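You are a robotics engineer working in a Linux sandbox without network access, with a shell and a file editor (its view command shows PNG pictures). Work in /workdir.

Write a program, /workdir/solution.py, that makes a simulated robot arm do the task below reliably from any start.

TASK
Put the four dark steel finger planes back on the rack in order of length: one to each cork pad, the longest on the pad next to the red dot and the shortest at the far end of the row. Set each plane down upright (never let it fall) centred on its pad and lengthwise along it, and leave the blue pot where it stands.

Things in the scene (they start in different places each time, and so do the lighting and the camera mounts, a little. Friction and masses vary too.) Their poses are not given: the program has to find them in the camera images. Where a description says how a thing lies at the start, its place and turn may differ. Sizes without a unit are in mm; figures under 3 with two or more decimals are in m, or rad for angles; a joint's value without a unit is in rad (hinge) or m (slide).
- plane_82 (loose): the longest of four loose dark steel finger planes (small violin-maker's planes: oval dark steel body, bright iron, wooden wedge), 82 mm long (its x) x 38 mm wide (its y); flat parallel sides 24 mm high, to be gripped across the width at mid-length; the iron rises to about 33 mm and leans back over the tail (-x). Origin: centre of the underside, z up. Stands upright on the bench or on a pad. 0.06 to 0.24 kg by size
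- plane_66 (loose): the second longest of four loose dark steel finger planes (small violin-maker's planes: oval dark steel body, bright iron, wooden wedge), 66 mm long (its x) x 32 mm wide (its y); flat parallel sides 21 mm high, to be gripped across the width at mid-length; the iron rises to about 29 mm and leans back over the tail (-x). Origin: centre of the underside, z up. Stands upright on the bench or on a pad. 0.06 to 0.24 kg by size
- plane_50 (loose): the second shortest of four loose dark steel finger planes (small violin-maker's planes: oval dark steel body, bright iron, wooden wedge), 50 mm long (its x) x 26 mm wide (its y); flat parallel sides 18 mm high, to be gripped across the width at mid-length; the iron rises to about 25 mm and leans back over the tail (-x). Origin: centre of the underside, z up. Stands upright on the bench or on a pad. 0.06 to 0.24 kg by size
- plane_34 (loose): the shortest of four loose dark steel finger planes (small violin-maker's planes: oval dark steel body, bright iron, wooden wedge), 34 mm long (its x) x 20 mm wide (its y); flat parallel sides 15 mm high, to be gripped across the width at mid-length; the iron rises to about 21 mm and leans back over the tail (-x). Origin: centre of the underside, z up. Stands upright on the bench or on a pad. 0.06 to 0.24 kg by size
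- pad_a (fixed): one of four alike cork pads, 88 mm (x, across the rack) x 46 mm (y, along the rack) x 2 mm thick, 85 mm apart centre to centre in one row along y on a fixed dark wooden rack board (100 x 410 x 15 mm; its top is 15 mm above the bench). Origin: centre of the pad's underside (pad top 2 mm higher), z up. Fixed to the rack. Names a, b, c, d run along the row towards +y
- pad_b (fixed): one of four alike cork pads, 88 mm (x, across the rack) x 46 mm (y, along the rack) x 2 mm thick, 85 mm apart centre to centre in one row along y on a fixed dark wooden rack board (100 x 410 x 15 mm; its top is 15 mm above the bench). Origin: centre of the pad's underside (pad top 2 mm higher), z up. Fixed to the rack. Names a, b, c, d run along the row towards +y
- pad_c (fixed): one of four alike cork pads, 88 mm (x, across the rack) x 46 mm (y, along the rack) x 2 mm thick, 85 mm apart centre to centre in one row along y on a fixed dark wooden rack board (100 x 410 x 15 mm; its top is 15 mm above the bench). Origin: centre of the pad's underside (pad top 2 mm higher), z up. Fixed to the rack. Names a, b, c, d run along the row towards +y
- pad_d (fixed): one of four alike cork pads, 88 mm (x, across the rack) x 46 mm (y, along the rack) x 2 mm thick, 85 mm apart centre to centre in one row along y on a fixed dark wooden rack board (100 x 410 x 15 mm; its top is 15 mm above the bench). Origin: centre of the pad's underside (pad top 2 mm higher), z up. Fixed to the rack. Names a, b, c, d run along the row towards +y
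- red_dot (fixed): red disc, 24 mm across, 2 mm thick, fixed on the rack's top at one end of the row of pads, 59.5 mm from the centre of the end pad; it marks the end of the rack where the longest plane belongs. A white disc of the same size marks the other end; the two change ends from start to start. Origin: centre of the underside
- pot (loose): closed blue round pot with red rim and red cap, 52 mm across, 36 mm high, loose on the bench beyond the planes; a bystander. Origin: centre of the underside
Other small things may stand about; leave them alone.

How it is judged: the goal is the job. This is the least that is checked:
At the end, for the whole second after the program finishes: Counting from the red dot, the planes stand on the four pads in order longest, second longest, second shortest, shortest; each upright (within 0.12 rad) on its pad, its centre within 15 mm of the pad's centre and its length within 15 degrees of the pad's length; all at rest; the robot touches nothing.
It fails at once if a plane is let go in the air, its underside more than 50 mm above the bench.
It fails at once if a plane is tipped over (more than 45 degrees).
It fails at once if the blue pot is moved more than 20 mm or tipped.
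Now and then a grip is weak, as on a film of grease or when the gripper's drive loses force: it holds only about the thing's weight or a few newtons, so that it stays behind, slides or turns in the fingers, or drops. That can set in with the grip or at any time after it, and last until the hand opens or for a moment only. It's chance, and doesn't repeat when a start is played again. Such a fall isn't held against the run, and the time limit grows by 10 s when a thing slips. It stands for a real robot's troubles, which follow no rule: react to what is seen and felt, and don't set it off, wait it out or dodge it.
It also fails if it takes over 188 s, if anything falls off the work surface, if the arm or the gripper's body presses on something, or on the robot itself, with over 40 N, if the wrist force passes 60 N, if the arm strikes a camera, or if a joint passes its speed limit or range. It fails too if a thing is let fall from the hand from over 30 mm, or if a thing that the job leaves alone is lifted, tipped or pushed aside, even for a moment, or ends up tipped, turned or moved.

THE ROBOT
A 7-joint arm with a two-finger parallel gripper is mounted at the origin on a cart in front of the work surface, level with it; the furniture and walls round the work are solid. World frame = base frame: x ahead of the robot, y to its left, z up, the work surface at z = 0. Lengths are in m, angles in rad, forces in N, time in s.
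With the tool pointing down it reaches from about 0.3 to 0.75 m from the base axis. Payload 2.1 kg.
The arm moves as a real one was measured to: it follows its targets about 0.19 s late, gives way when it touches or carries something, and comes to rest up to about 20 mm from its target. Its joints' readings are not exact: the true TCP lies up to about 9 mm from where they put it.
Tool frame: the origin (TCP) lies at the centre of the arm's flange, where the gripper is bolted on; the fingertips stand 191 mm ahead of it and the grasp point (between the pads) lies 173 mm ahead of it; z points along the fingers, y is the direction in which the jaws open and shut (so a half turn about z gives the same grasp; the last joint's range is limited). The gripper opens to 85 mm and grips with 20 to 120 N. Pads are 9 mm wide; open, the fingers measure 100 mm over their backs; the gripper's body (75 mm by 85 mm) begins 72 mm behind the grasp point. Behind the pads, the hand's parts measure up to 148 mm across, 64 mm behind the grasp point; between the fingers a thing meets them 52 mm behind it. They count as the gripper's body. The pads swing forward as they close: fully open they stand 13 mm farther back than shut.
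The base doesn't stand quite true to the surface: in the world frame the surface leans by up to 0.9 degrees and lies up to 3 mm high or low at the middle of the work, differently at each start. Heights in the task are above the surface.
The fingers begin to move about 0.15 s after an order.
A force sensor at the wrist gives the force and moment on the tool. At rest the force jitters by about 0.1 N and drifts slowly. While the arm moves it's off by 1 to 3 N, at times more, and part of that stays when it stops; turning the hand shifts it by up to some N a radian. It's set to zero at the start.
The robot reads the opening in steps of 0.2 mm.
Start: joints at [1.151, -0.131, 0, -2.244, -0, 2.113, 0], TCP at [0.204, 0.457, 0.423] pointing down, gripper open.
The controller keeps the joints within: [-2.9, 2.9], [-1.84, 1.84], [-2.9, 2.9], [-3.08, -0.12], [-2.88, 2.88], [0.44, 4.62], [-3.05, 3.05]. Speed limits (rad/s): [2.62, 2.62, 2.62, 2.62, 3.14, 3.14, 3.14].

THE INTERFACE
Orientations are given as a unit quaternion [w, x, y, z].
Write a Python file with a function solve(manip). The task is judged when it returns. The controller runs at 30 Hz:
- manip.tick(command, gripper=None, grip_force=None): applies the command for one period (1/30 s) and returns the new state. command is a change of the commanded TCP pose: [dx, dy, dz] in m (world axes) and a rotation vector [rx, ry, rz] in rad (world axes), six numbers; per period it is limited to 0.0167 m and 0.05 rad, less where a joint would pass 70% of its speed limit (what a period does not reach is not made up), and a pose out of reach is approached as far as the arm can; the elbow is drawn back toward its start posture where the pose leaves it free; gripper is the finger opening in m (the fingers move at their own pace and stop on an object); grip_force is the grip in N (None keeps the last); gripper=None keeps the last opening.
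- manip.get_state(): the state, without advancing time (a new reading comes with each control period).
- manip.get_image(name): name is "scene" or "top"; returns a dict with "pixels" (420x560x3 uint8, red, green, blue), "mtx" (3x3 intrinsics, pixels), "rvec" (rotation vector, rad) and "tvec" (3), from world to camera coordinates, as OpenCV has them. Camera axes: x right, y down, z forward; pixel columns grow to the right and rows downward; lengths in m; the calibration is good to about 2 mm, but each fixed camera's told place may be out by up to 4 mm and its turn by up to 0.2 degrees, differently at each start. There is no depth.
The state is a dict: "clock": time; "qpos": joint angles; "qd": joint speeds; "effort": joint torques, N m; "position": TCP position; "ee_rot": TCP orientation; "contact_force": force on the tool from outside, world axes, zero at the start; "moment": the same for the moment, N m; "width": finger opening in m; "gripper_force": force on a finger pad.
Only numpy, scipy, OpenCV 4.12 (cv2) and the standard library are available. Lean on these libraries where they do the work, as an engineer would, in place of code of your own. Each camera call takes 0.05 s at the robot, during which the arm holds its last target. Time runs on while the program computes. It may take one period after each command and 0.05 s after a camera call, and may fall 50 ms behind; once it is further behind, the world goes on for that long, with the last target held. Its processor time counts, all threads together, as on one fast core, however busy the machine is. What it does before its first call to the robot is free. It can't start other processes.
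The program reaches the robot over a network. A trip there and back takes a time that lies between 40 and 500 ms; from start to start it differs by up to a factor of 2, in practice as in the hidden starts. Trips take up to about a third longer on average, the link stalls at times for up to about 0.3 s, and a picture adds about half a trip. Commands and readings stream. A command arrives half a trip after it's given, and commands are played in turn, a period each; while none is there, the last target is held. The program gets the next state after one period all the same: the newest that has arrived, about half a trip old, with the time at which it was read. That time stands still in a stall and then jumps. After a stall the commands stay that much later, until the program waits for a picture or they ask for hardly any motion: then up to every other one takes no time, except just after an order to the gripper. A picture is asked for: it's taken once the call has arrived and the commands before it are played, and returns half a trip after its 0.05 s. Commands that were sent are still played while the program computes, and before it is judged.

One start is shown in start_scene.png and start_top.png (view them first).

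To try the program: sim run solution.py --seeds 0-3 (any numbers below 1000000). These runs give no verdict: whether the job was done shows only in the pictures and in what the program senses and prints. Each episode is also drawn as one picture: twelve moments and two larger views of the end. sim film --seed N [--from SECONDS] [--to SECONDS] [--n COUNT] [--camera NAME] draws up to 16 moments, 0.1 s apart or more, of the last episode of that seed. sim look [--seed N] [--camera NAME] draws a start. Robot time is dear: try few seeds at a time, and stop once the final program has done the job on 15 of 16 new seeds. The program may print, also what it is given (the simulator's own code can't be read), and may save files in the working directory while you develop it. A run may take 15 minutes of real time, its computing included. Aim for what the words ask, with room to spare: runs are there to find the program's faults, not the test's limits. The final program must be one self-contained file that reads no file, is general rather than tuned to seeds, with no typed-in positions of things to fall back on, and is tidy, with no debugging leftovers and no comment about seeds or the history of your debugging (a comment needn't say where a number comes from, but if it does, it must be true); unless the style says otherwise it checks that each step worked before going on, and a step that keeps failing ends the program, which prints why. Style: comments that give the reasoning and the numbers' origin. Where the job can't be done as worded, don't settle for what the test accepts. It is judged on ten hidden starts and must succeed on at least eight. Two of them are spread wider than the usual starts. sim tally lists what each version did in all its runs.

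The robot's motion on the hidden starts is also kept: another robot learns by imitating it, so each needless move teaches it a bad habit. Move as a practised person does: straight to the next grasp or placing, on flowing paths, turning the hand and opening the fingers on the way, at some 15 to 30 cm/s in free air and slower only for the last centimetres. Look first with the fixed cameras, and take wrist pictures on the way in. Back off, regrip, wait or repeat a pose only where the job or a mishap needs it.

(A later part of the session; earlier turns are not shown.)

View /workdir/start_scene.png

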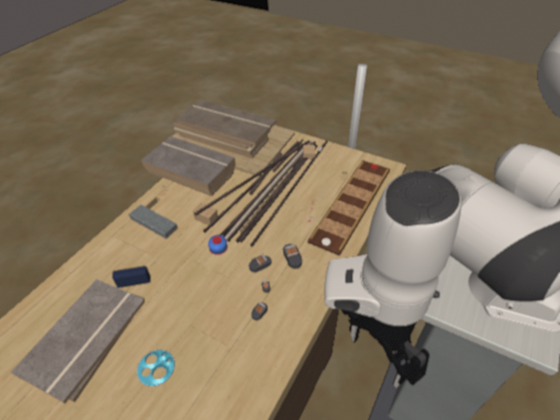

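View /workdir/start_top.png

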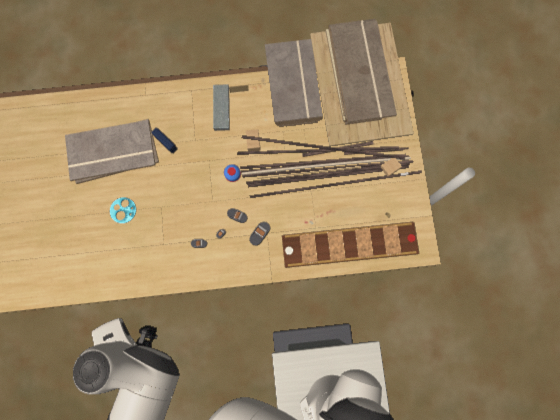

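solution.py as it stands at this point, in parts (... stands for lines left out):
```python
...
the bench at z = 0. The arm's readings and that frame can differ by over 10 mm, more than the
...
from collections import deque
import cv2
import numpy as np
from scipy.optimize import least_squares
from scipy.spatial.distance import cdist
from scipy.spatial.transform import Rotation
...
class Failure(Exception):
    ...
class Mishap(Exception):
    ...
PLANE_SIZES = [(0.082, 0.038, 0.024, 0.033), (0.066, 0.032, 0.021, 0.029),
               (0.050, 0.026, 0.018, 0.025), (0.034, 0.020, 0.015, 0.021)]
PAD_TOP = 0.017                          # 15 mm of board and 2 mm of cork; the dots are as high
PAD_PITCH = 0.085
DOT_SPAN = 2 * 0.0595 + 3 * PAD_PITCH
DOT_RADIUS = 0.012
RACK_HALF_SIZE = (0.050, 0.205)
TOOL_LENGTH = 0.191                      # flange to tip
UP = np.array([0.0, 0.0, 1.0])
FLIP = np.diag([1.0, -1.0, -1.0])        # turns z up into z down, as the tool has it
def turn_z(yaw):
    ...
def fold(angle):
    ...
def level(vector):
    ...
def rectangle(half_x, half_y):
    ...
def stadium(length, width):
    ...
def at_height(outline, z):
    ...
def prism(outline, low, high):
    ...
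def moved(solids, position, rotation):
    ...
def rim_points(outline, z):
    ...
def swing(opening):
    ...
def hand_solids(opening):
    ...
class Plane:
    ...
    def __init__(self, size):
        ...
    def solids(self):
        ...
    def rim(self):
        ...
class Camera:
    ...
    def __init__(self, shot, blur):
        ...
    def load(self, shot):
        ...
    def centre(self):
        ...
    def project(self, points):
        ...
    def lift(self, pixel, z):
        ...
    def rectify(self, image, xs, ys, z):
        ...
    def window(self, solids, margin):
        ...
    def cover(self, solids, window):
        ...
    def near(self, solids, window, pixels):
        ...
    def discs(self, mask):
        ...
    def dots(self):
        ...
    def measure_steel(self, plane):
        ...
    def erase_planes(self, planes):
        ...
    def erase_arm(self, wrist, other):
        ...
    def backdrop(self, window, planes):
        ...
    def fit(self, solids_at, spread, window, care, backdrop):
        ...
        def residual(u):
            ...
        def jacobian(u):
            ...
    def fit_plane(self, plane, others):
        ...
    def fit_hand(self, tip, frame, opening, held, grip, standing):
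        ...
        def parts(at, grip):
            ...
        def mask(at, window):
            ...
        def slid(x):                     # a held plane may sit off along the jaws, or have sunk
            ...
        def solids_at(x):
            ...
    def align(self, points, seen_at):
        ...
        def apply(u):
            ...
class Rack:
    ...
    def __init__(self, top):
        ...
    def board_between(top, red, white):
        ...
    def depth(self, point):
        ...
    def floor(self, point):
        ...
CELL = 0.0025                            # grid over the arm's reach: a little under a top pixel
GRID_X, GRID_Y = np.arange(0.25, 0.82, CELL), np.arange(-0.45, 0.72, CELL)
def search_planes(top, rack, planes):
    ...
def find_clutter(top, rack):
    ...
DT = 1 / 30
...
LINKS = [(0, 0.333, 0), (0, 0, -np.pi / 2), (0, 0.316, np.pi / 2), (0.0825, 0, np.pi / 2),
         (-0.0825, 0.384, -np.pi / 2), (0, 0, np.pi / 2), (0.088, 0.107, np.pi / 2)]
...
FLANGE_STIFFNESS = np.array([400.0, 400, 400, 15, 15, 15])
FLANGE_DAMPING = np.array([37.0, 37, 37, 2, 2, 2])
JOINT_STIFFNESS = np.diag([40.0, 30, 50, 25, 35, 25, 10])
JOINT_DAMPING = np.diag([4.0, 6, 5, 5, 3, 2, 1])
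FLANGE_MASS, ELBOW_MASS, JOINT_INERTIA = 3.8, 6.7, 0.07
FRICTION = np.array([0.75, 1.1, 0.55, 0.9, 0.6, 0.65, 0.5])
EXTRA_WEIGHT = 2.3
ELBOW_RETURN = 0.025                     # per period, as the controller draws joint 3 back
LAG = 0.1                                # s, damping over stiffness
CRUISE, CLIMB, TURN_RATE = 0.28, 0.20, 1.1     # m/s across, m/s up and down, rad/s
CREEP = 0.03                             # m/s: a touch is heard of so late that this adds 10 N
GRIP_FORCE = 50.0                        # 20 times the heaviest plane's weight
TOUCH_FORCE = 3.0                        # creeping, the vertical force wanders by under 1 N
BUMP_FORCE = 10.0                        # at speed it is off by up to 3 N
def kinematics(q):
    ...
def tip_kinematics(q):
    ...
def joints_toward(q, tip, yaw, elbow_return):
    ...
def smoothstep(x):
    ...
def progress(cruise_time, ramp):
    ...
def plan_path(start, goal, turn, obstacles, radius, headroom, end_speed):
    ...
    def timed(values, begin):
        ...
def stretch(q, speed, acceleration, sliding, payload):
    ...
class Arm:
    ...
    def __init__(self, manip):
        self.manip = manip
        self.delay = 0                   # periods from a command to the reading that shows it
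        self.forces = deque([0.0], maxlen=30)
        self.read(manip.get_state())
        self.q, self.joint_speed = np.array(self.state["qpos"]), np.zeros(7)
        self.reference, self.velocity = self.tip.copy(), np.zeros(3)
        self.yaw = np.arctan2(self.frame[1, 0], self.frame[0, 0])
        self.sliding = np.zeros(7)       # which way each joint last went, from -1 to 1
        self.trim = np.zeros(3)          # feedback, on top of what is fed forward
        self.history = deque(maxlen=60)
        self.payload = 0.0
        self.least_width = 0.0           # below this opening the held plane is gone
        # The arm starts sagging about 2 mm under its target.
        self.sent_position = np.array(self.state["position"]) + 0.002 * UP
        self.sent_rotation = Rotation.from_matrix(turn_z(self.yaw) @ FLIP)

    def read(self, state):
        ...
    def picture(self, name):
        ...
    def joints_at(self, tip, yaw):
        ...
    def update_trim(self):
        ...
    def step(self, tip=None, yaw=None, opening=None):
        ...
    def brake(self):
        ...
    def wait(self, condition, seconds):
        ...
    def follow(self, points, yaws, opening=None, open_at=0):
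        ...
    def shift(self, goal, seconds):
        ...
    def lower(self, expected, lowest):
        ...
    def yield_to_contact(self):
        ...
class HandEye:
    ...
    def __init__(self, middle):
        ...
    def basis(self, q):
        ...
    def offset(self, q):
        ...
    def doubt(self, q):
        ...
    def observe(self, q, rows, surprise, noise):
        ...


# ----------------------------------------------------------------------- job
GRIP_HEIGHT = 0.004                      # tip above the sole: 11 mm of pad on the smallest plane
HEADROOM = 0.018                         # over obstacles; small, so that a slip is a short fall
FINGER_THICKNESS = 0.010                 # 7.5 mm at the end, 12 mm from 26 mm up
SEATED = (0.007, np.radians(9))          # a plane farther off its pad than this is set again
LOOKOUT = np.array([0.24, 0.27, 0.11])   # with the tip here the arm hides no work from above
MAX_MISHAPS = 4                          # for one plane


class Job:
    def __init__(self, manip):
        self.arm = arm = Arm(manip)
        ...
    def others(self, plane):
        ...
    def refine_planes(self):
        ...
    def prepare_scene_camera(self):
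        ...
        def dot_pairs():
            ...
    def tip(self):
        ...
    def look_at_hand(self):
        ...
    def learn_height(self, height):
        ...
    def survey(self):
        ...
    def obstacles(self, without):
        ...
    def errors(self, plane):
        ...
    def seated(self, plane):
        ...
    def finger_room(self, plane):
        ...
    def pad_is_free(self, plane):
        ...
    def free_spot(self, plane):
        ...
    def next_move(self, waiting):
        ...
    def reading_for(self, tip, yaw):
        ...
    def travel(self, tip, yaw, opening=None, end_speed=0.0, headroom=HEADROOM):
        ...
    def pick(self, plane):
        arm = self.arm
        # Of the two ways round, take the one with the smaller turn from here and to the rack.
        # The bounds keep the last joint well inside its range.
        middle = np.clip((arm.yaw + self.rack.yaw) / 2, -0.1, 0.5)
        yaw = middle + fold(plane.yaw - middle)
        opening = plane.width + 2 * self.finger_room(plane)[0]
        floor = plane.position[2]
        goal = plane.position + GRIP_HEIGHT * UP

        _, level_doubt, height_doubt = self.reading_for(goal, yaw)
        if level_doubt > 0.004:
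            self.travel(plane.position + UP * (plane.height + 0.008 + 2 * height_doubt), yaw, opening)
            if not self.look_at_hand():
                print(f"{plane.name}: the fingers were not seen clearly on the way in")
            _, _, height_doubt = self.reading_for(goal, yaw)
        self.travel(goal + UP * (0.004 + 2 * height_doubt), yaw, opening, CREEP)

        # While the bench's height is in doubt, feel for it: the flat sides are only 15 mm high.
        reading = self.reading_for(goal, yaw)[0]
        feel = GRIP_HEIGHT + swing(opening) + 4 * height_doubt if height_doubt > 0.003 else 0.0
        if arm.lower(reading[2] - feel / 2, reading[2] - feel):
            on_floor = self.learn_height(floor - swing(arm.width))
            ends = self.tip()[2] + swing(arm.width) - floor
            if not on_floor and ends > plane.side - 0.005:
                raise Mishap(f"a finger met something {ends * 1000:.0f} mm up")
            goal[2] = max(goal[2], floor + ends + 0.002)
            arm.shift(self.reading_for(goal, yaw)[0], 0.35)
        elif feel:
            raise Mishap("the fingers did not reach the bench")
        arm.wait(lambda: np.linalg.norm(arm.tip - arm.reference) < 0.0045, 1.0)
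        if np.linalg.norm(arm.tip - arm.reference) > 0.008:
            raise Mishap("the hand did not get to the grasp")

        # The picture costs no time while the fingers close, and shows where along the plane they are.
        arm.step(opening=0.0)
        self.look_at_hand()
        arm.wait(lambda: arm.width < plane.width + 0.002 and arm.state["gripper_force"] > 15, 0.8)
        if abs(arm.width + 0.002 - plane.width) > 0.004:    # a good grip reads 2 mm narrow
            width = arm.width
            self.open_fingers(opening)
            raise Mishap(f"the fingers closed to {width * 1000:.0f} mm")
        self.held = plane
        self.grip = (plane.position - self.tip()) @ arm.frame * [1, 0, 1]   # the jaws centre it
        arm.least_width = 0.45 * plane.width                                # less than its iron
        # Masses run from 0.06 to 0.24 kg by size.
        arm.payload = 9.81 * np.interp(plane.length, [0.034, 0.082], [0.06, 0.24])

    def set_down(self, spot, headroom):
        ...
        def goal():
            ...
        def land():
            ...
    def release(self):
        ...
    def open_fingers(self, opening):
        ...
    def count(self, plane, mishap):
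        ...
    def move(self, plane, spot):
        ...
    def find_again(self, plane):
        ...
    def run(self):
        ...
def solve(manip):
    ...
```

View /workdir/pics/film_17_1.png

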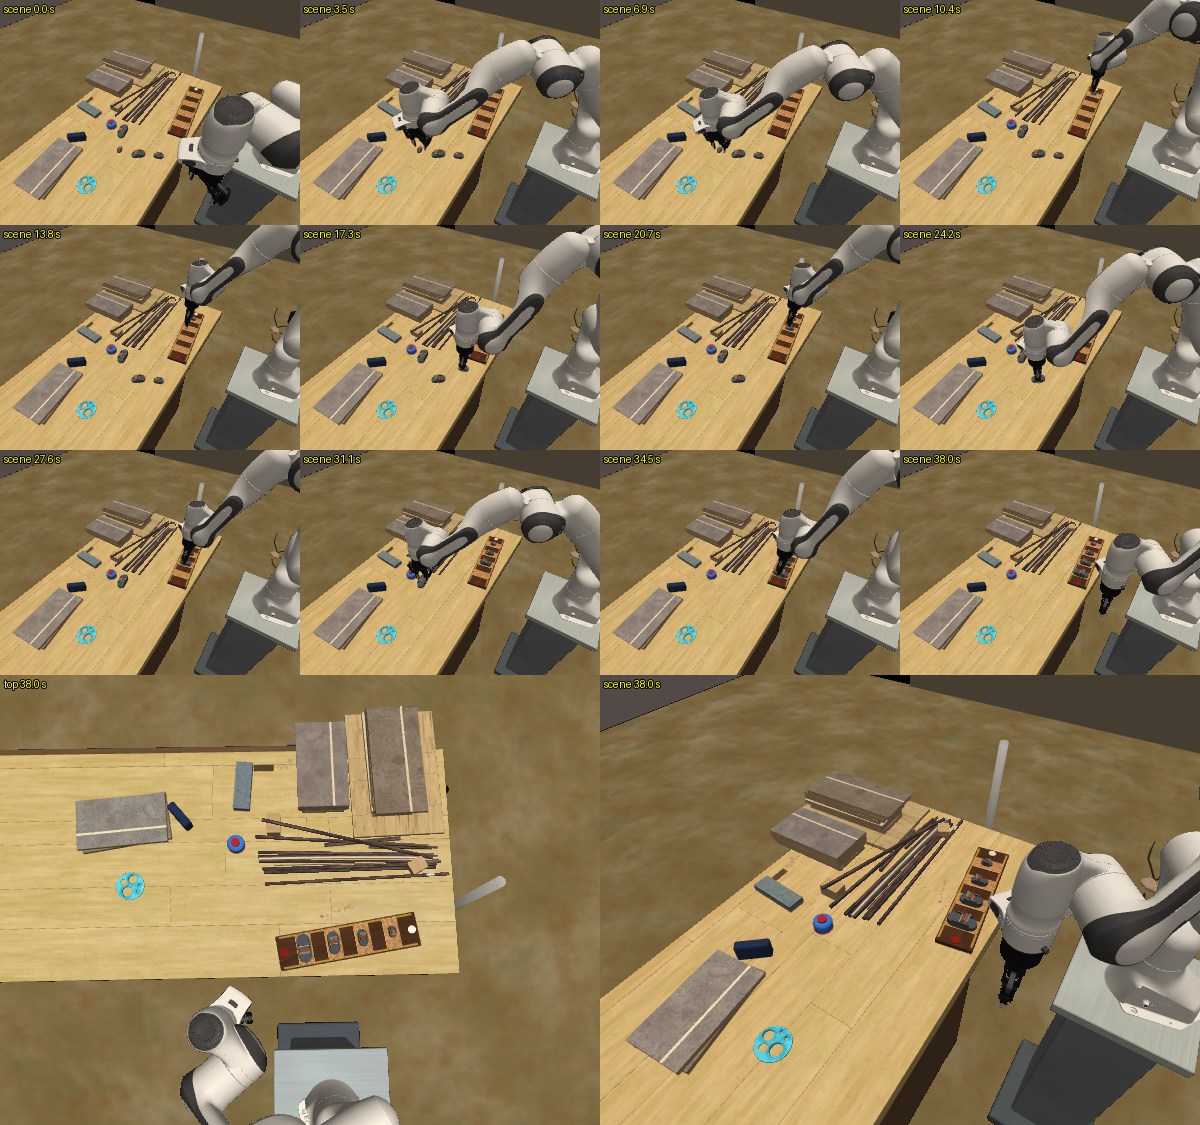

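```bash
cd /workdir; python3 - <<'E'
s=open('solution.py').read()
def rep(a,b):
    global s
    assert a in s,a
    s=s.replace(a,b)
rep("""        self.q, self.joint_speed = np.array(self.state["qpos"]), np.zeros(7)
""","")
rep("""        self.sliding = np.zeros(7) ""","""        self.q = joints_toward(np.array(self.state["qpos"]), self.reference, self.yaw, 0.0)
        self.joint_speed = np.zeros(7)
        self.sliding = np.zeros(7) """)
rep("""        _, level_doubt, height_doubt = self.reading_for(goal, yaw)
        if level_doubt > 0.004:
            self.travel(plane.position + UP * (plane.height + 0.008 + 2 * height_doubt), yaw, opening)
""","""        _, level_doubt, height_doubt = self.reading_for(goal, yaw)
        headroom = HEADROOM
        if level_doubt > 0.004:
            self.travel(plane.position + UP * (plane.height + 0.008 + 2 * height_doubt), yaw, opening)
""")
rep("""            _, _, height_doubt = self.reading_for(goal, yaw)
        self.travel(goal + UP * (0.004 + 2 * height_doubt), yaw, opening, CREEP)
""","""            height_doubt = self.reading_for(goal, yaw)[2]
            headroom = 0.006             # what is left to go across is a few millimetres
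        self.travel(goal + UP * (0.004 + 2 * height_doubt), yaw, opening, CREEP, headroom)
""")
rep("[0.24, 0.27, 0.11]","[0.26, 0.24, 0.10]")
open('solution.py','w').write(s)
E
sim run dev.py --seeds 2-5
```

```text
seed 2: ran (34.18 s, 0.5 s of it while the program computed)
  peaks (forces smoothed over 0.04 s; joint_speed as a share of its limit): {'wrist_N': 13.68, 'joint_speed': 0.47}
  printed:
      0.6 init cpu 0.87 delay 8 room [14. 14. 14. 14.]
      3.2   hand shift [-4.3  4.5] sd [0.2 0.2] misfit 0.122 cpu 0.044 v [-0.6  8.2  3.5]
      3.2     obs [-4.3  4.5] True off [-3.2  3.5 -1.8] doubt [3.3 4.6]
      4.7 lower True track [-0.4 -0.4  0. ] trim [-1.1  0.2  0. ] w 66.0 F 12.9  
      4.7     obs [-7.6] True off [-1.3  0.7 -9. ] doubt [2.8 1. ]
      6.0   hand shift [0.9 2.2] sd [0.2 0.2] misfit 0.126 cpu 0.032 v [-4.7 -4.8  4.2]
      6.0     obs [0.9 2.2] True off [-0.9  2.  -9. ] doubt [2. 1.]
      6.2 pick None track [-0.  -0.1  1. ] trim [-1.9 -0.8  2.4] w 35.6 F -1.7 [-0. -0. -5.] plane_82
      9.6   hand shift [ 0.8 -1.7] sd [0.4 0.8] misfit 0.021 cpu 0.068 v [ 5.5  8.8 -0.3]
      9.6     obs [ 0.8 -1.7] True off [-0.   3.2 -2. ] doubt [2.9 2.4]
     10.7 lower True track [ 1.2 -1.3  0. ] trim [-0.3  0.2  0. ] w 35.6 F 2.5  
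     10.7     obs [0.1] True off [-0.1  3.2 -1.9] doubt [2.6 0.9]
     11.1   hand shift [-1.3  0.9] sd [0.3 0.8] misfit 0.018 cpu 0.060 v [ -5.1   2.8 -10. ]
     11.1     obs [-1.3  0.9] True off [-0.6  3.5 -1.9] doubt [2.2 0.9]
     11.2 release True track [ 1.3 -1.1 -0.8] trim [-0.5  0.3  0. ] w 49.1 F 0.4 [-0.6  0.  -1.6] 
     14.1 lower False track [0.2 0.1 5.6] trim [-0.2 -0.7  0. ] w 59.9 F 0.2  
     14.6   hand shift [ 0.6 -1.2] sd [0.3 0.3] misfit 0.059 cpu 0.036 v [-0.6  1.6 -0. ]
     14.6     obs [ 0.6 -1.2] True off [-0.8  2.2 -6. ] doubt [1.3 1.1]
     14.8 pick None track [ 1.   0.2 -0.4] trim [-0.2 -0.7  0. ] w 29.6 F 0.4 [-1.3 -0.  -4. ] plane_66
     17.5 lower True track [ 0.6 -0.7  0. ] trim [-0.2  0.2  0. ] w 29.6 F 6.0  
     17.5     obs [2.2] True off [-1.   3.4 -1.9] doubt [1.6 0.6]
     18.0   hand shift [-1.2  1.4] sd [0.6 0.9] misfit 0.021 cpu 0.052 v [-6.2  1.8 -7.6]
     18.0     obs [-1.2  1.4] True off [-1.2  3.7 -1.9] doubt [1.5 0.6]
     18.1 release True track [ 0.3 -0.4 -1. ] trim [-0.2  0.2  0. ] w 48.9 F 0.1 [-0.9  0.  -0.3] 
     20.8 lower False track [-0.1  0.4  5.9] trim [-0.1 -1.4  0. ] w 54.1 F 0.0  
     21.4   hand shift [ 0.8 -2. ] sd [0.2 0.3] misfit 0.045 cpu 0.036 v [ 0.8 -1.3 -0.2]
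     21.4     obs [ 0.8 -2. ] True off [-0.9  1.6 -5.7] doubt [1.  0.7]
     21.5 pick None track [ 1.  -0.4 -0.8] trim [-0.1 -1.4  0. ] w 23.3 F 0.2 [-1.7 -0.  -3.3] plane_50
     23.7 lower True track [ 1.3 -0.2  0. ] trim [-0.  -0.1  0. ] w 23.3 F 4.6  
     23.7     obs [0.5] True off [-1.1  2.9 -2.7] doubt [1.2 0.5]
     24.1   hand shift [-1.  -1.3] sd [0.6 0.6] misfit 0.026 cpu 0.036 v [0.5 0.  0.2]
     24.1     obs [-1.  -1.3] True off [-1.4  2.6 -2.6] doubt [1.  0.5]
     24.2 release True track [ 1.1 -0.5 -0.7] trim [-0.  -0.1  0. ] w 36.7 F 0.7 [-2.   0.  -3.4] 
     26.8 lower False track [-0.1  0.5  5.6] trim [-0.  -0.7  0. ] w 48.0 F 0.4  
     27.4   hand shift [-0.2  0.1] sd [0.2 0.3] misfit 0.052 cpu 0.046 v [ 2.2 -2.2 -0.3]
     27.4     obs [-0.2  0.1] True off [-1.   1.3 -6.8] doubt [1.  0.8]
     27.6 pick None track [ 1.1  0.1 -0.9] trim [-0.  -0.7  0. ] w 17.5 F 6.8 [-1.1 -0.  -3.1] plane_34
     29.8 lower True track [ 1.1 -0.4  0. ] trim [-0.   0.4  0. ] w 16.9 F 7.8  
     29.8     obs [0.7] True off [-1.4  2.2 -3.4] doubt [0.8 0.5]
     30.3   hand shift [-0.6 -0.8] sd [0.4 0.5] misfit 0.020 cpu 0.055 v [-2.7  0.6 -6.3]
     30.3     obs [-0.6 -0.8] True off [-1.4  2.1 -3.4] doubt [0.8 0.5]
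     30.3 release True track [ 0.8 -0.3 -0.6] trim [-0.   0.4  0. ] w 30.4 F 0.0 [-0.5  0.  -2.9] 
     32.5 survey [array([ 1.7, -0.1,  0.8]), array([ 0.7, -0. , -0.9]), array([ 0.6, -0.6, -0.1]), array([ 1.5, -1. , -1.3])]
    plane_82 is on its pad, off by 1.7 mm and 0.8 degrees
    plane_66 is on its pad, off by 0.7 mm and 0.9 degrees
    plane_50 is on its pad, off by 0.9 mm and 0.1 degrees
    plane_34 is on its pad, off by 1.8 mm and 1.3 degrees
    log 7e69ce
seed 3: ran (35.34 s, 0.34 s of it while the program computed)
  peaks (forces smoothed over 0.04 s; joint_speed as a share of its limit): {'wrist_N': 13.87, 'joint_speed': 0.51}
  printed:
      0.7 init cpu 0.78 delay 10 room [14. 14. 14. 14.]
      3.4   hand shift [-3.6 -4.7] sd [0.5 0.7] misfit 0.045 cpu 0.044 v [-0.5  8.4  0.6]
      3.4     obs [-3.6 -4.7] True off [-2.8 -4.4 -0.6] doubt [3.5 3.4]
      4.8 lower True track [ 0.7 -0.1  0. ] trim [0. 0. 0.] w 48.0 F 8.5  
      4.8     obs [-2.7] True off [-2.  -5.8 -3.1] doubt [2.8 1. ]
      5.9   hand shift [-1.2  1.2] sd [0.5 0.6] misfit 0.067 cpu 0.032 v [ 2.3  0.8 22.5]
      5.9     obs [-1.2  1.2] True off [-2.2 -5.6 -3.1] doubt [2.6 1. ]
      6.1 pick None track [2.1 0.8 3.1] trim [-1.9 -0.8 -0.8] w 16.6 F -1.0 [-2.1  0.  -7.1] plane_34
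      8.6   hand shift [2.1 0. ] sd [0.5 1. ] misfit 0.012 cpu 0.044 v [2.5 6.3 0.3]
      8.6     obs [2.1 0. ] True off [-2.2 -4.  -2.6] doubt [2.5 2. ]
      9.8 lower True track [ 0.1 -0.4  0. ] trim [-0.   0.2  0. ] w 16.6 F 4.9  
      9.8     obs [4.] True off [-3.1 -2.1  0.7] doubt [2.1 0.9]
     10.3   hand shift [-0.8  2.2] sd [0.5 1. ] misfit 0.013 cpu 0.047 v [-2.4  0.2 -7.1]
     10.3     obs [-0.8  2.2] True off [-3.4 -1.4  0.5] doubt [1.8 0.9]
     10.3 release True track [ 0.4 -0.6 -0.7] trim [-0.   0.2  0. ] w 35.0 F -0.3 [-1.   0.  -7.1] 
     13.6 lower False track [-0.3 -0.1  5.1] trim [ 0.2 -0.6  0. ] w 54.1 F -1.1  
     14.1   hand shift [-3.3 -1.3] sd [0.2 0.3] misfit 0.028 cpu 0.036 v [0.5 1.2 0.6]
     14.1     obs [-3.3 -1.3] True off [-4.4 -5.  -3.8] doubt [1.5 1.4]
     14.3 pick None track [ 0.8 -0.1 -0.9] trim [ 0.2 -0.6  0. ] w 23.6 F 4.9 [ 0.4  0.  -3. ] plane_50
     17.4 lower True track [ 1.7 -1.4  0. ] trim [-0.8  1.6  0. ] w 23.3 F 3.4  
     17.4     obs [-0.9] True off [-3.8 -2.4 -0.3] doubt [1.5 0.6]
     17.9   hand shift [-0.9  1.5] sd [0.6 0.8] misfit 0.019 cpu 0.056 v [-0.4 -0.5 -0. ]
     17.9     obs [-0.9  1.5] True off [-4.2 -1.9 -0.4] doubt [1.2 0.6]
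     18.0 release True track [ 2.  -1.3 -0.8] trim [-1.   1.7  0. ] w 36.7 F 0.0 [ 1.3  0.  -2.7] 
     20.8 lower False track [-0.1 -0.2  5.2] trim [ 0.1 -0.2  0. ] w 59.9 F 0.2  
     21.3   hand shift [-0.6 -1.4] sd [0.2 0.3] misfit 0.030 cpu 0.044 v [-0.4  0.2 -0.3]
     21.3     obs [-0.6 -1.4] True off [-4.9 -5.8 -2.7] doubt [1.2 1.5]
     21.5 pick None track [ 1.   0.4 -0.6] trim [ 0.1 -0.2  0. ] w 29.4 F 0.4 [-0.3 -0.  -3.6] plane_66
     23.9 lower True track [ 2.3 -0.3  0. ] trim [-0.8  0.3  0. ] w 29.4 F 5.4  
     23.9     obs [-1.4] True off [-4.5 -3.  -1.3] doubt [1.  0.5]
     24.4   hand shift [-0.2  1.3] sd [0.6 0.7] misfit 0.017 cpu 0.044 v [-2.1  0.  -8.4]
     24.4     obs [-0.2  1.3] True off [-4.5 -2.9 -1.3] doubt [1.  0.5]
     24.4 release True track [ 2.5 -0.4 -0.8] trim [-1.3  0.4  0. ] w 42.9 F 0.1 [-0.6  0.  -3.3] 
     27.7 lower False track [-0.5  0.8  4.6] trim [ 0.  -0.2  0. ] w 66.0 F 0.0  
     28.1   hand shift [-0.8  1.2] sd [0.3 0.2] misfit 0.029 cpu 0.048 v [-0.8  1.3 -0.8]
     28.1     obs [-0.8  1.2] True off [-4.8 -5.8 -5.1] doubt [1.3 1.9]
     28.3 pick None track [ 1.1  0.2 -1.2] trim [ 0.  -0.2  0. ] w 36.7 F 22.0 [-0.9 -0.  -2.7] plane_82
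     31.0 lower True track [ 1.3 -0.9  0. ] trim [-0.4  0.8  0. ] w 35.6 F 4.3  
     31.0     obs [-1.2] True off [-4.6 -3.9 -2.1] doubt [0.8 0.5]
     31.4   hand shift [-1.   1.6] sd [0.6 0.8] misfit 0.010 cpu 0.076 v [ -6.3   0.6 -10. ]
     31.4     obs [-1.   1.6] True off [-4.6 -3.8 -2.1] doubt [0.8 0.5]
     31.5 release True track [ 0.9 -0.6 -1.1] trim [-0.4  0.8  0.4] w 52.7 F 0.0 [-0.   0.  -1.7] 
     33.8 survey [array([ 2.2, -0.3, -0. ]), array([ 2.5,  0.6, -0.3]), array([2.7, 0. , 0.2]), array([-0.5,  3.8, -0. ])]
    plane_82 is on its pad, off by 2.2 mm and 0.0 degrees
    plane_66 is on its pad, off by 2.6 mm and 0.3 degrees
    plane_50 is on its pad, off by 2.7 mm and 0.2 degrees
    plane_34 is on its pad, off by 3.8 mm and 0.0 degrees
    log bb28bf
seed 4: ran (37.75 s, 0.34 s of it while the program computed)
  peaks (forces smoothed over 0.04 s; joint_speed as a share of its limit): {'wrist_N': 14.98, 'joint_speed': 0.33}
  printed:
      0.8 init cpu 0.81 delay 11 room [14. 14. 14. 14.]
      3.4   hand shift [-11.8   5.8] sd [0.2 0.3] misfit 0.048 cpu 0.044 v [-1.2 10.1  3. ]
      3.4     obs [-11.8   5.8] True off [-8.4  2.9 -4.6] doubt [3.7 3.9]
      5.2 lower True track [ 0.2 -0.   0. ] trim [0. 0. 0.] w 66.0 F 8.4  
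      5.2     obs [-3.7] True off [-7.7  1.1 -8. ] doubt [3.1 1. ]
      6.9   hand shift [-0.   2.6] sd [0.3 0.3] misfit 0.044 cpu 0.031 v [-1.2 -0.   0.2]
      6.9     obs [-0.   2.6] True off [-7.7  3.3 -8. ] doubt [1.5 1. ]
      7.0 pick None track [0.8 0.8 0.8] trim [-0.8 -0.4  2.7] w 35.6 F -1.3 [-3.1  0.  -4.7] plane_82
     10.1   hand shift [-3.6  2.4] sd [0.5 1. ] misfit 0.035 cpu 0.059 v [ 3.8 11.9 -1.9]
     10.1     obs [-3.6  2.4] True off [-6.7  5.9 -6.6] doubt [2.8 2.4]
     11.2 lower True track [ 1.5 -0.7  0. ] trim [-0.3  0.1  0. ] w 35.6 F 4.7  
     11.2     obs [-1.2] True off [-6.5  5.7 -7.7] doubt [2.6 0.9]
     11.7   hand shift [-1.9  0.9] sd [0.4 0.9] misfit 0.033 cpu 0.064 v [ -6.6   2.3 -10.7]
     11.7     obs [-1.9  0.9] True off [-7.1  6.  -7.7] doubt [2.2 0.9]
     11.8 release True track [ 2.  -0.9 -0.8] trim [-0.5  0.2  0. ] w 50.3 F -0.0 [-2.2  0.  -5. ] 
     15.0 lower False track [0.2 0.5 5.4] trim [ 0.2 -1.1  0. ] w 59.9 F -0.2  
     15.6   hand shift [ 0.6 -1. ] sd [0.3 0.5] misfit 0.094 cpu 0.040 v [-1.   0.5 -0.6]
     15.6     obs [ 0.6 -1. ] True off [-7.8  2.8 -7. ] doubt [1.2 1.2]
     15.7 pick None track [ 1.2  0.2 -0.7] trim [ 0.2 -1.1  0. ] w 29.6 F 0.6 [-1.   0.  -3.5] plane_66
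     18.6 lower True track [ 2.5 -0.9  0. ] trim [-1.8  1.7  0. ] w 29.6 F 3.6  
     18.6     obs [0.2] True off [-7.2  5.4 -7.5] doubt [1.8 0.6]
     19.2   hand shift [-1.6 -0.4] sd [0.7 0.8] misfit 0.060 cpu 0.060 v [-5.2  7.8 -8.4]
     19.2     obs [-1.6 -0.4] True off [-7.5  5.3 -7.5] doubt [1.7 0.6]
     19.2 release True track [ 2.  -0.1 -1.1] trim [-2.   1.6  0. ] w 46.8 F 0.2 [ 0.1  0.  -2.3] 
     22.8 lower False track [-0.3  0.3  4.8] trim [ 0.1 -0.4  0. ] w 54.1 F 0.4  
     23.4   hand shift [-0.1  0.3] sd [0.2 0.3] misfit 0.011 cpu 0.028 v [-0.5  0.9 -0.7]
     23.4     obs [-0.1  0.3] True off [-7.5  2.2 -7.6] doubt [1.2 1.5]
     23.5 pick None track [ 1.3 -0.3 -1.5] trim [ 0.1 -0.4  0.7] w 24.6 F 17.0 [-1.3 -0.  -2.5] plane_50
     26.8 lower True track [ 1.8 -0.9  0. ] trim [-0.8  1.3  0. ] w 23.4 F 7.5  
     26.8     obs [0.] True off [-7.7  4.7 -7.5] doubt [1.4 0.5]
     27.4   hand shift [-1.3 -0.6] sd [0.6 0.6] misfit 0.058 cpu 0.068 v [-4.4  7.2 -7.3]
     27.4     obs [-1.3 -0.6] True off [-7.9  4.7 -7.5] doubt [1.3 0.5]
     27.4 release True track [ 1.8 -0.1 -0.9] trim [-1.   1.2  0. ] w 40.6 F 0.1 [-0.7  0.  -1.3] 
     30.1 lower False track [-0.   0.2  5.8] trim [-0.  -0.2  0. ] w 48.0 F 0.1  
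     30.6   hand shift [-0.3  0.3] sd [0.3 0.3] misfit 0.038 cpu 0.052 v [ 0.3 -1.7 -0.2]
     30.6     obs [-0.3  0.3] True off [-7.9  3.5 -8.6] doubt [0.9 1.1]
     30.8 pick None track [ 0.5  0.6 -1. ] trim [-0.  -0.2  0. ] w 17.5 F 5.1 [-0.3 -0.  -2.8] plane_34
     33.1 lower True track [ 1.1 -0.5  0. ] trim [0.  0.2 0. ] w 16.9 F 7.4  
     33.1     obs [-1.2] True off [-7.9  4.1 -7.8] doubt [1.  0.5]
     33.6   hand shift [-1.1  0.2] sd [0.5 0.6] misfit 0.035 cpu 0.044 v [-5.5  0.1 -7.5]
     33.6     obs [-1.1  0.2] True off [-8.   4.2 -7.8] doubt [1.  0.5]
     33.7 release True track [ 0.7 -0.5 -0.9] trim [0.  0.2 0. ] w 35.3 F 0.5 [ 0.5  0.  -3.2] 
     36.2 survey [array([ 1.3, -0.5,  0.3]), array([ 2.1,  0. , -0.3]), array([ 1.7, -0.1,  0.6]), array([ 1.5, -0.1,  0.6])]
    plane_82 is on its pad, off by 1.4 mm and 0.3 degrees
    plane_66 is on its pad, off by 2.1 mm and 0.3 degrees
    plane_50 is on its pad, off by 1.7 mm and 0.6 degrees
    plane_34 is on its pad, off by 1.5 mm and 0.6 degrees
    log 1641ff
seed 5: ran (38.1 s, 0.34 s of it while the program computed)
  peaks (forces smoothed over 0.04 s; joint_speed as a share of its limit): {'wrist_N': 14.99, 'joint_speed': 0.53}
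  printed:
      0.9 init cpu 0.81 delay 11 room [14. 14. 14. 14.]
      3.7   hand shift [-6.   2.8] sd [0.2 0.3] misfit 0.049 cpu 0.036 v [-2.5 10.6  1.5]
      3.7     obs [-6.   2.8] True off [-4.1  1.2 -2.4] doubt [3.8 3.7]
      5.2 lower True track [ 0.9 -0.4  0. ] trim [-0.2  0.   0. ] w 48.0 F 8.2  
      5.2     obs [-4.9] True off [-3.  -1.3 -6.9] doubt [3.2 1. ]
      6.4   hand shift [-1.5  2.1] sd [0.3 0.3] misfit 0.063 cpu 0.032 v [-0.3  3.3  5.1]
      6.4     obs [-1.5  2.1] True off [-4.   0.1 -7. ] doubt [1.9 1. ]
      6.6 pick None track [ 1.7  1.2 -0.5] trim [-1.7 -0.7  1.2] w 16.9 F -0.3 [ 0.6 -0.  -3.5] plane_34
      9.7   hand shift [ 0.3 -7.1] sd [0.5 1. ] misfit 0.077 cpu 0.040 v [ 7.1  9.7 -0.1]
      9.7     obs [ 0.3 -7.1] True off [-3.5  1.4 -0.9] doubt [2.9 2.3]
     10.7 lower True track [ 0.1 -0.9  0. ] trim [-0. -0.  0.] w 16.3 F 9.9  
     10.7     obs [-1.3] True off [-3.4  0.9 -2. ] doubt [2.7 0.9]
     11.3   hand shift [-1.4  1.1] sd [0.5 1. ] misfit 0.050 cpu 0.048 v [-1.8  2.8 -4.8]
     11.3     obs [-1.4  1.1] True off [-4.1  1.3 -2.1] doubt [1.9 0.9]
     11.3 release True track [ 2.  -1.7  0. ] trim [-0.6  0.5  0. ] w 31.0 F 0.0 [ 0.6  0.  -7.6] 
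     15.0 lower False track [-0.6 -0.3  5.8] trim [ 0.2 -0.3  0. ] w 54.1 F 0.1  
     15.5   hand shift [-0.3  0.7] sd [0.2 0.2] misfit 0.032 cpu 0.047 v [0.4 0.5 0.4]
     15.5     obs [-0.3  0.7] True off [-4.2  0.1 -7.8] doubt [1.3 1.2]
     15.7 pick None track [ 0.6  0.3 -0.6] trim [ 0.2 -0.3  0. ] w 23.4 F -0.2 [ 0.7 -0.  -3.3] plane_50
     19.3 lower True track [ 1.4 -0.8  0. ] trim [-0.6  1.5  0. ] w 23.4 F 3.1  
     19.3     obs [3.2] True off [-4.7  2.3 -1.5] doubt [1.6 0.6]
     19.8   hand shift [-1.   0.3] sd [0.5 0.7] misfit 0.045 cpu 0.052 v [-4.6  2.8 -8.1]
     19.8     obs [-1.   0.3] True off [-4.9  2.4 -1.5] doubt [1.5 0.6]
     19.9 release True track [ 1.2 -0.5 -1. ] trim [-0.6  1.5  0. ] w 41.8 F 0.3 [ 0.1  0.  -0.9] 
     22.6 lower False track [0.  0.6 5.9] trim [ 0.1 -0.8  0. ] w 59.9 F -0.0  
     23.2   hand shift [ 0.8 -2. ] sd [0.4 0.5] misfit 0.072 cpu 0.028 v [-0.2 -0.6 -1. ]
     23.2     obs [ 0.8 -2. ] True off [-4.7  0.4 -5.1] doubt [1.  0.9]
     23.4 pick None track [ 1.4  0.  -0.6] trim [ 0.1 -0.8  0.5] w 29.6 F 0.0 [-0.6  0.  -3.5] plane_66
     25.9 lower True track [ 1.9 -0.9  0. ] trim [-0.9  1.4  0. ] w 29.6 F 3.7  
     25.9     obs [1.3] True off [-4.9  1.7 -2. ] doubt [1.2 0.5]
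     26.4   hand shift [ 0.2 -0.8] sd [0.5 0.5] misfit 0.047 cpu 0.060 v [-3.1  8.2 -7.6]
     26.4     obs [ 0.2 -0.8] True off [-4.8  1.7 -2. ] doubt [1.2 0.5]
     26.4 release True track [ 1.5 -0.4 -0.8] trim [-0.9  1.4  0. ] w 44.2 F -0.4 [-0.7  0.  -2.6] 
     29.7 lower False track [-0.4 -0.7  4.9] trim [ 0.4 -0.7  0. ] w 66.0 F -0.1  
     30.3   hand shift [-0.8  0.1] sd [0.2 0.3] misfit 0.046 cpu 0.036 v [ 0.7 -1.1 -0.1]
     30.3     obs [-0.8  0.1] True off [-4.5 -0.3 -6.6] doubt [1.1 1.6]
     30.5 pick None track [ 0.1 -0.9 -1.4] trim [ 0.4 -0.7  0.6] w 36.7 F 29.1 [-0.7  0.  -2.5] plane_82
     33.3 lower True track [ 1.8 -1.7  0. ] trim [-1.2  1.4  0. ] w 35.8 F 3.0  
     33.3     obs [1.] True off [-5.   1.6 -2.7] doubt [1.  0.5]
     33.8   hand shift [-0.2  1.5] sd [0.6 0.8] misfit 0.042 cpu 0.080 v [-2.5  1.2 -6.4]
     33.8     obs [-0.2  1.5] True off [-5.   1.7 -2.7] doubt [1.  0.5]
     33.9 release True track [ 2.6 -1.6 -0.7] trim [-2.   1.9  0. ] w 48.0 F -0.1 [-1.9  0.   0.9] 
     36.5 survey [array([ 1.7, -0.8,  0.9]), array([ 1.7,  0.6, -0.3]), array([-0.3,  2.3,  2.2]), array([ 0.9,  2.4, -0.5])]
    plane_82 is on its pad, off by 1.9 mm and 0.9 degrees
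    plane_66 is on its pad, off by 1.8 mm and 0.3 degrees
    plane_50 is on its pad, off by 2.3 mm and 2.2 degrees
    plane_34 is on its pad, off by 2.6 mm and 0.5 degrees
    log 6376fc
seed 2 drawn, picture: /workdir/pics/film_21_2.png
seed 3 drawn, picture: /workdir/pics/film_21_3.png
seed 4 drawn, picture: /workdir/pics/film_21_4.png
seed 5 drawn, picture: /workdir/pics/film_21_5.png
4 run
```

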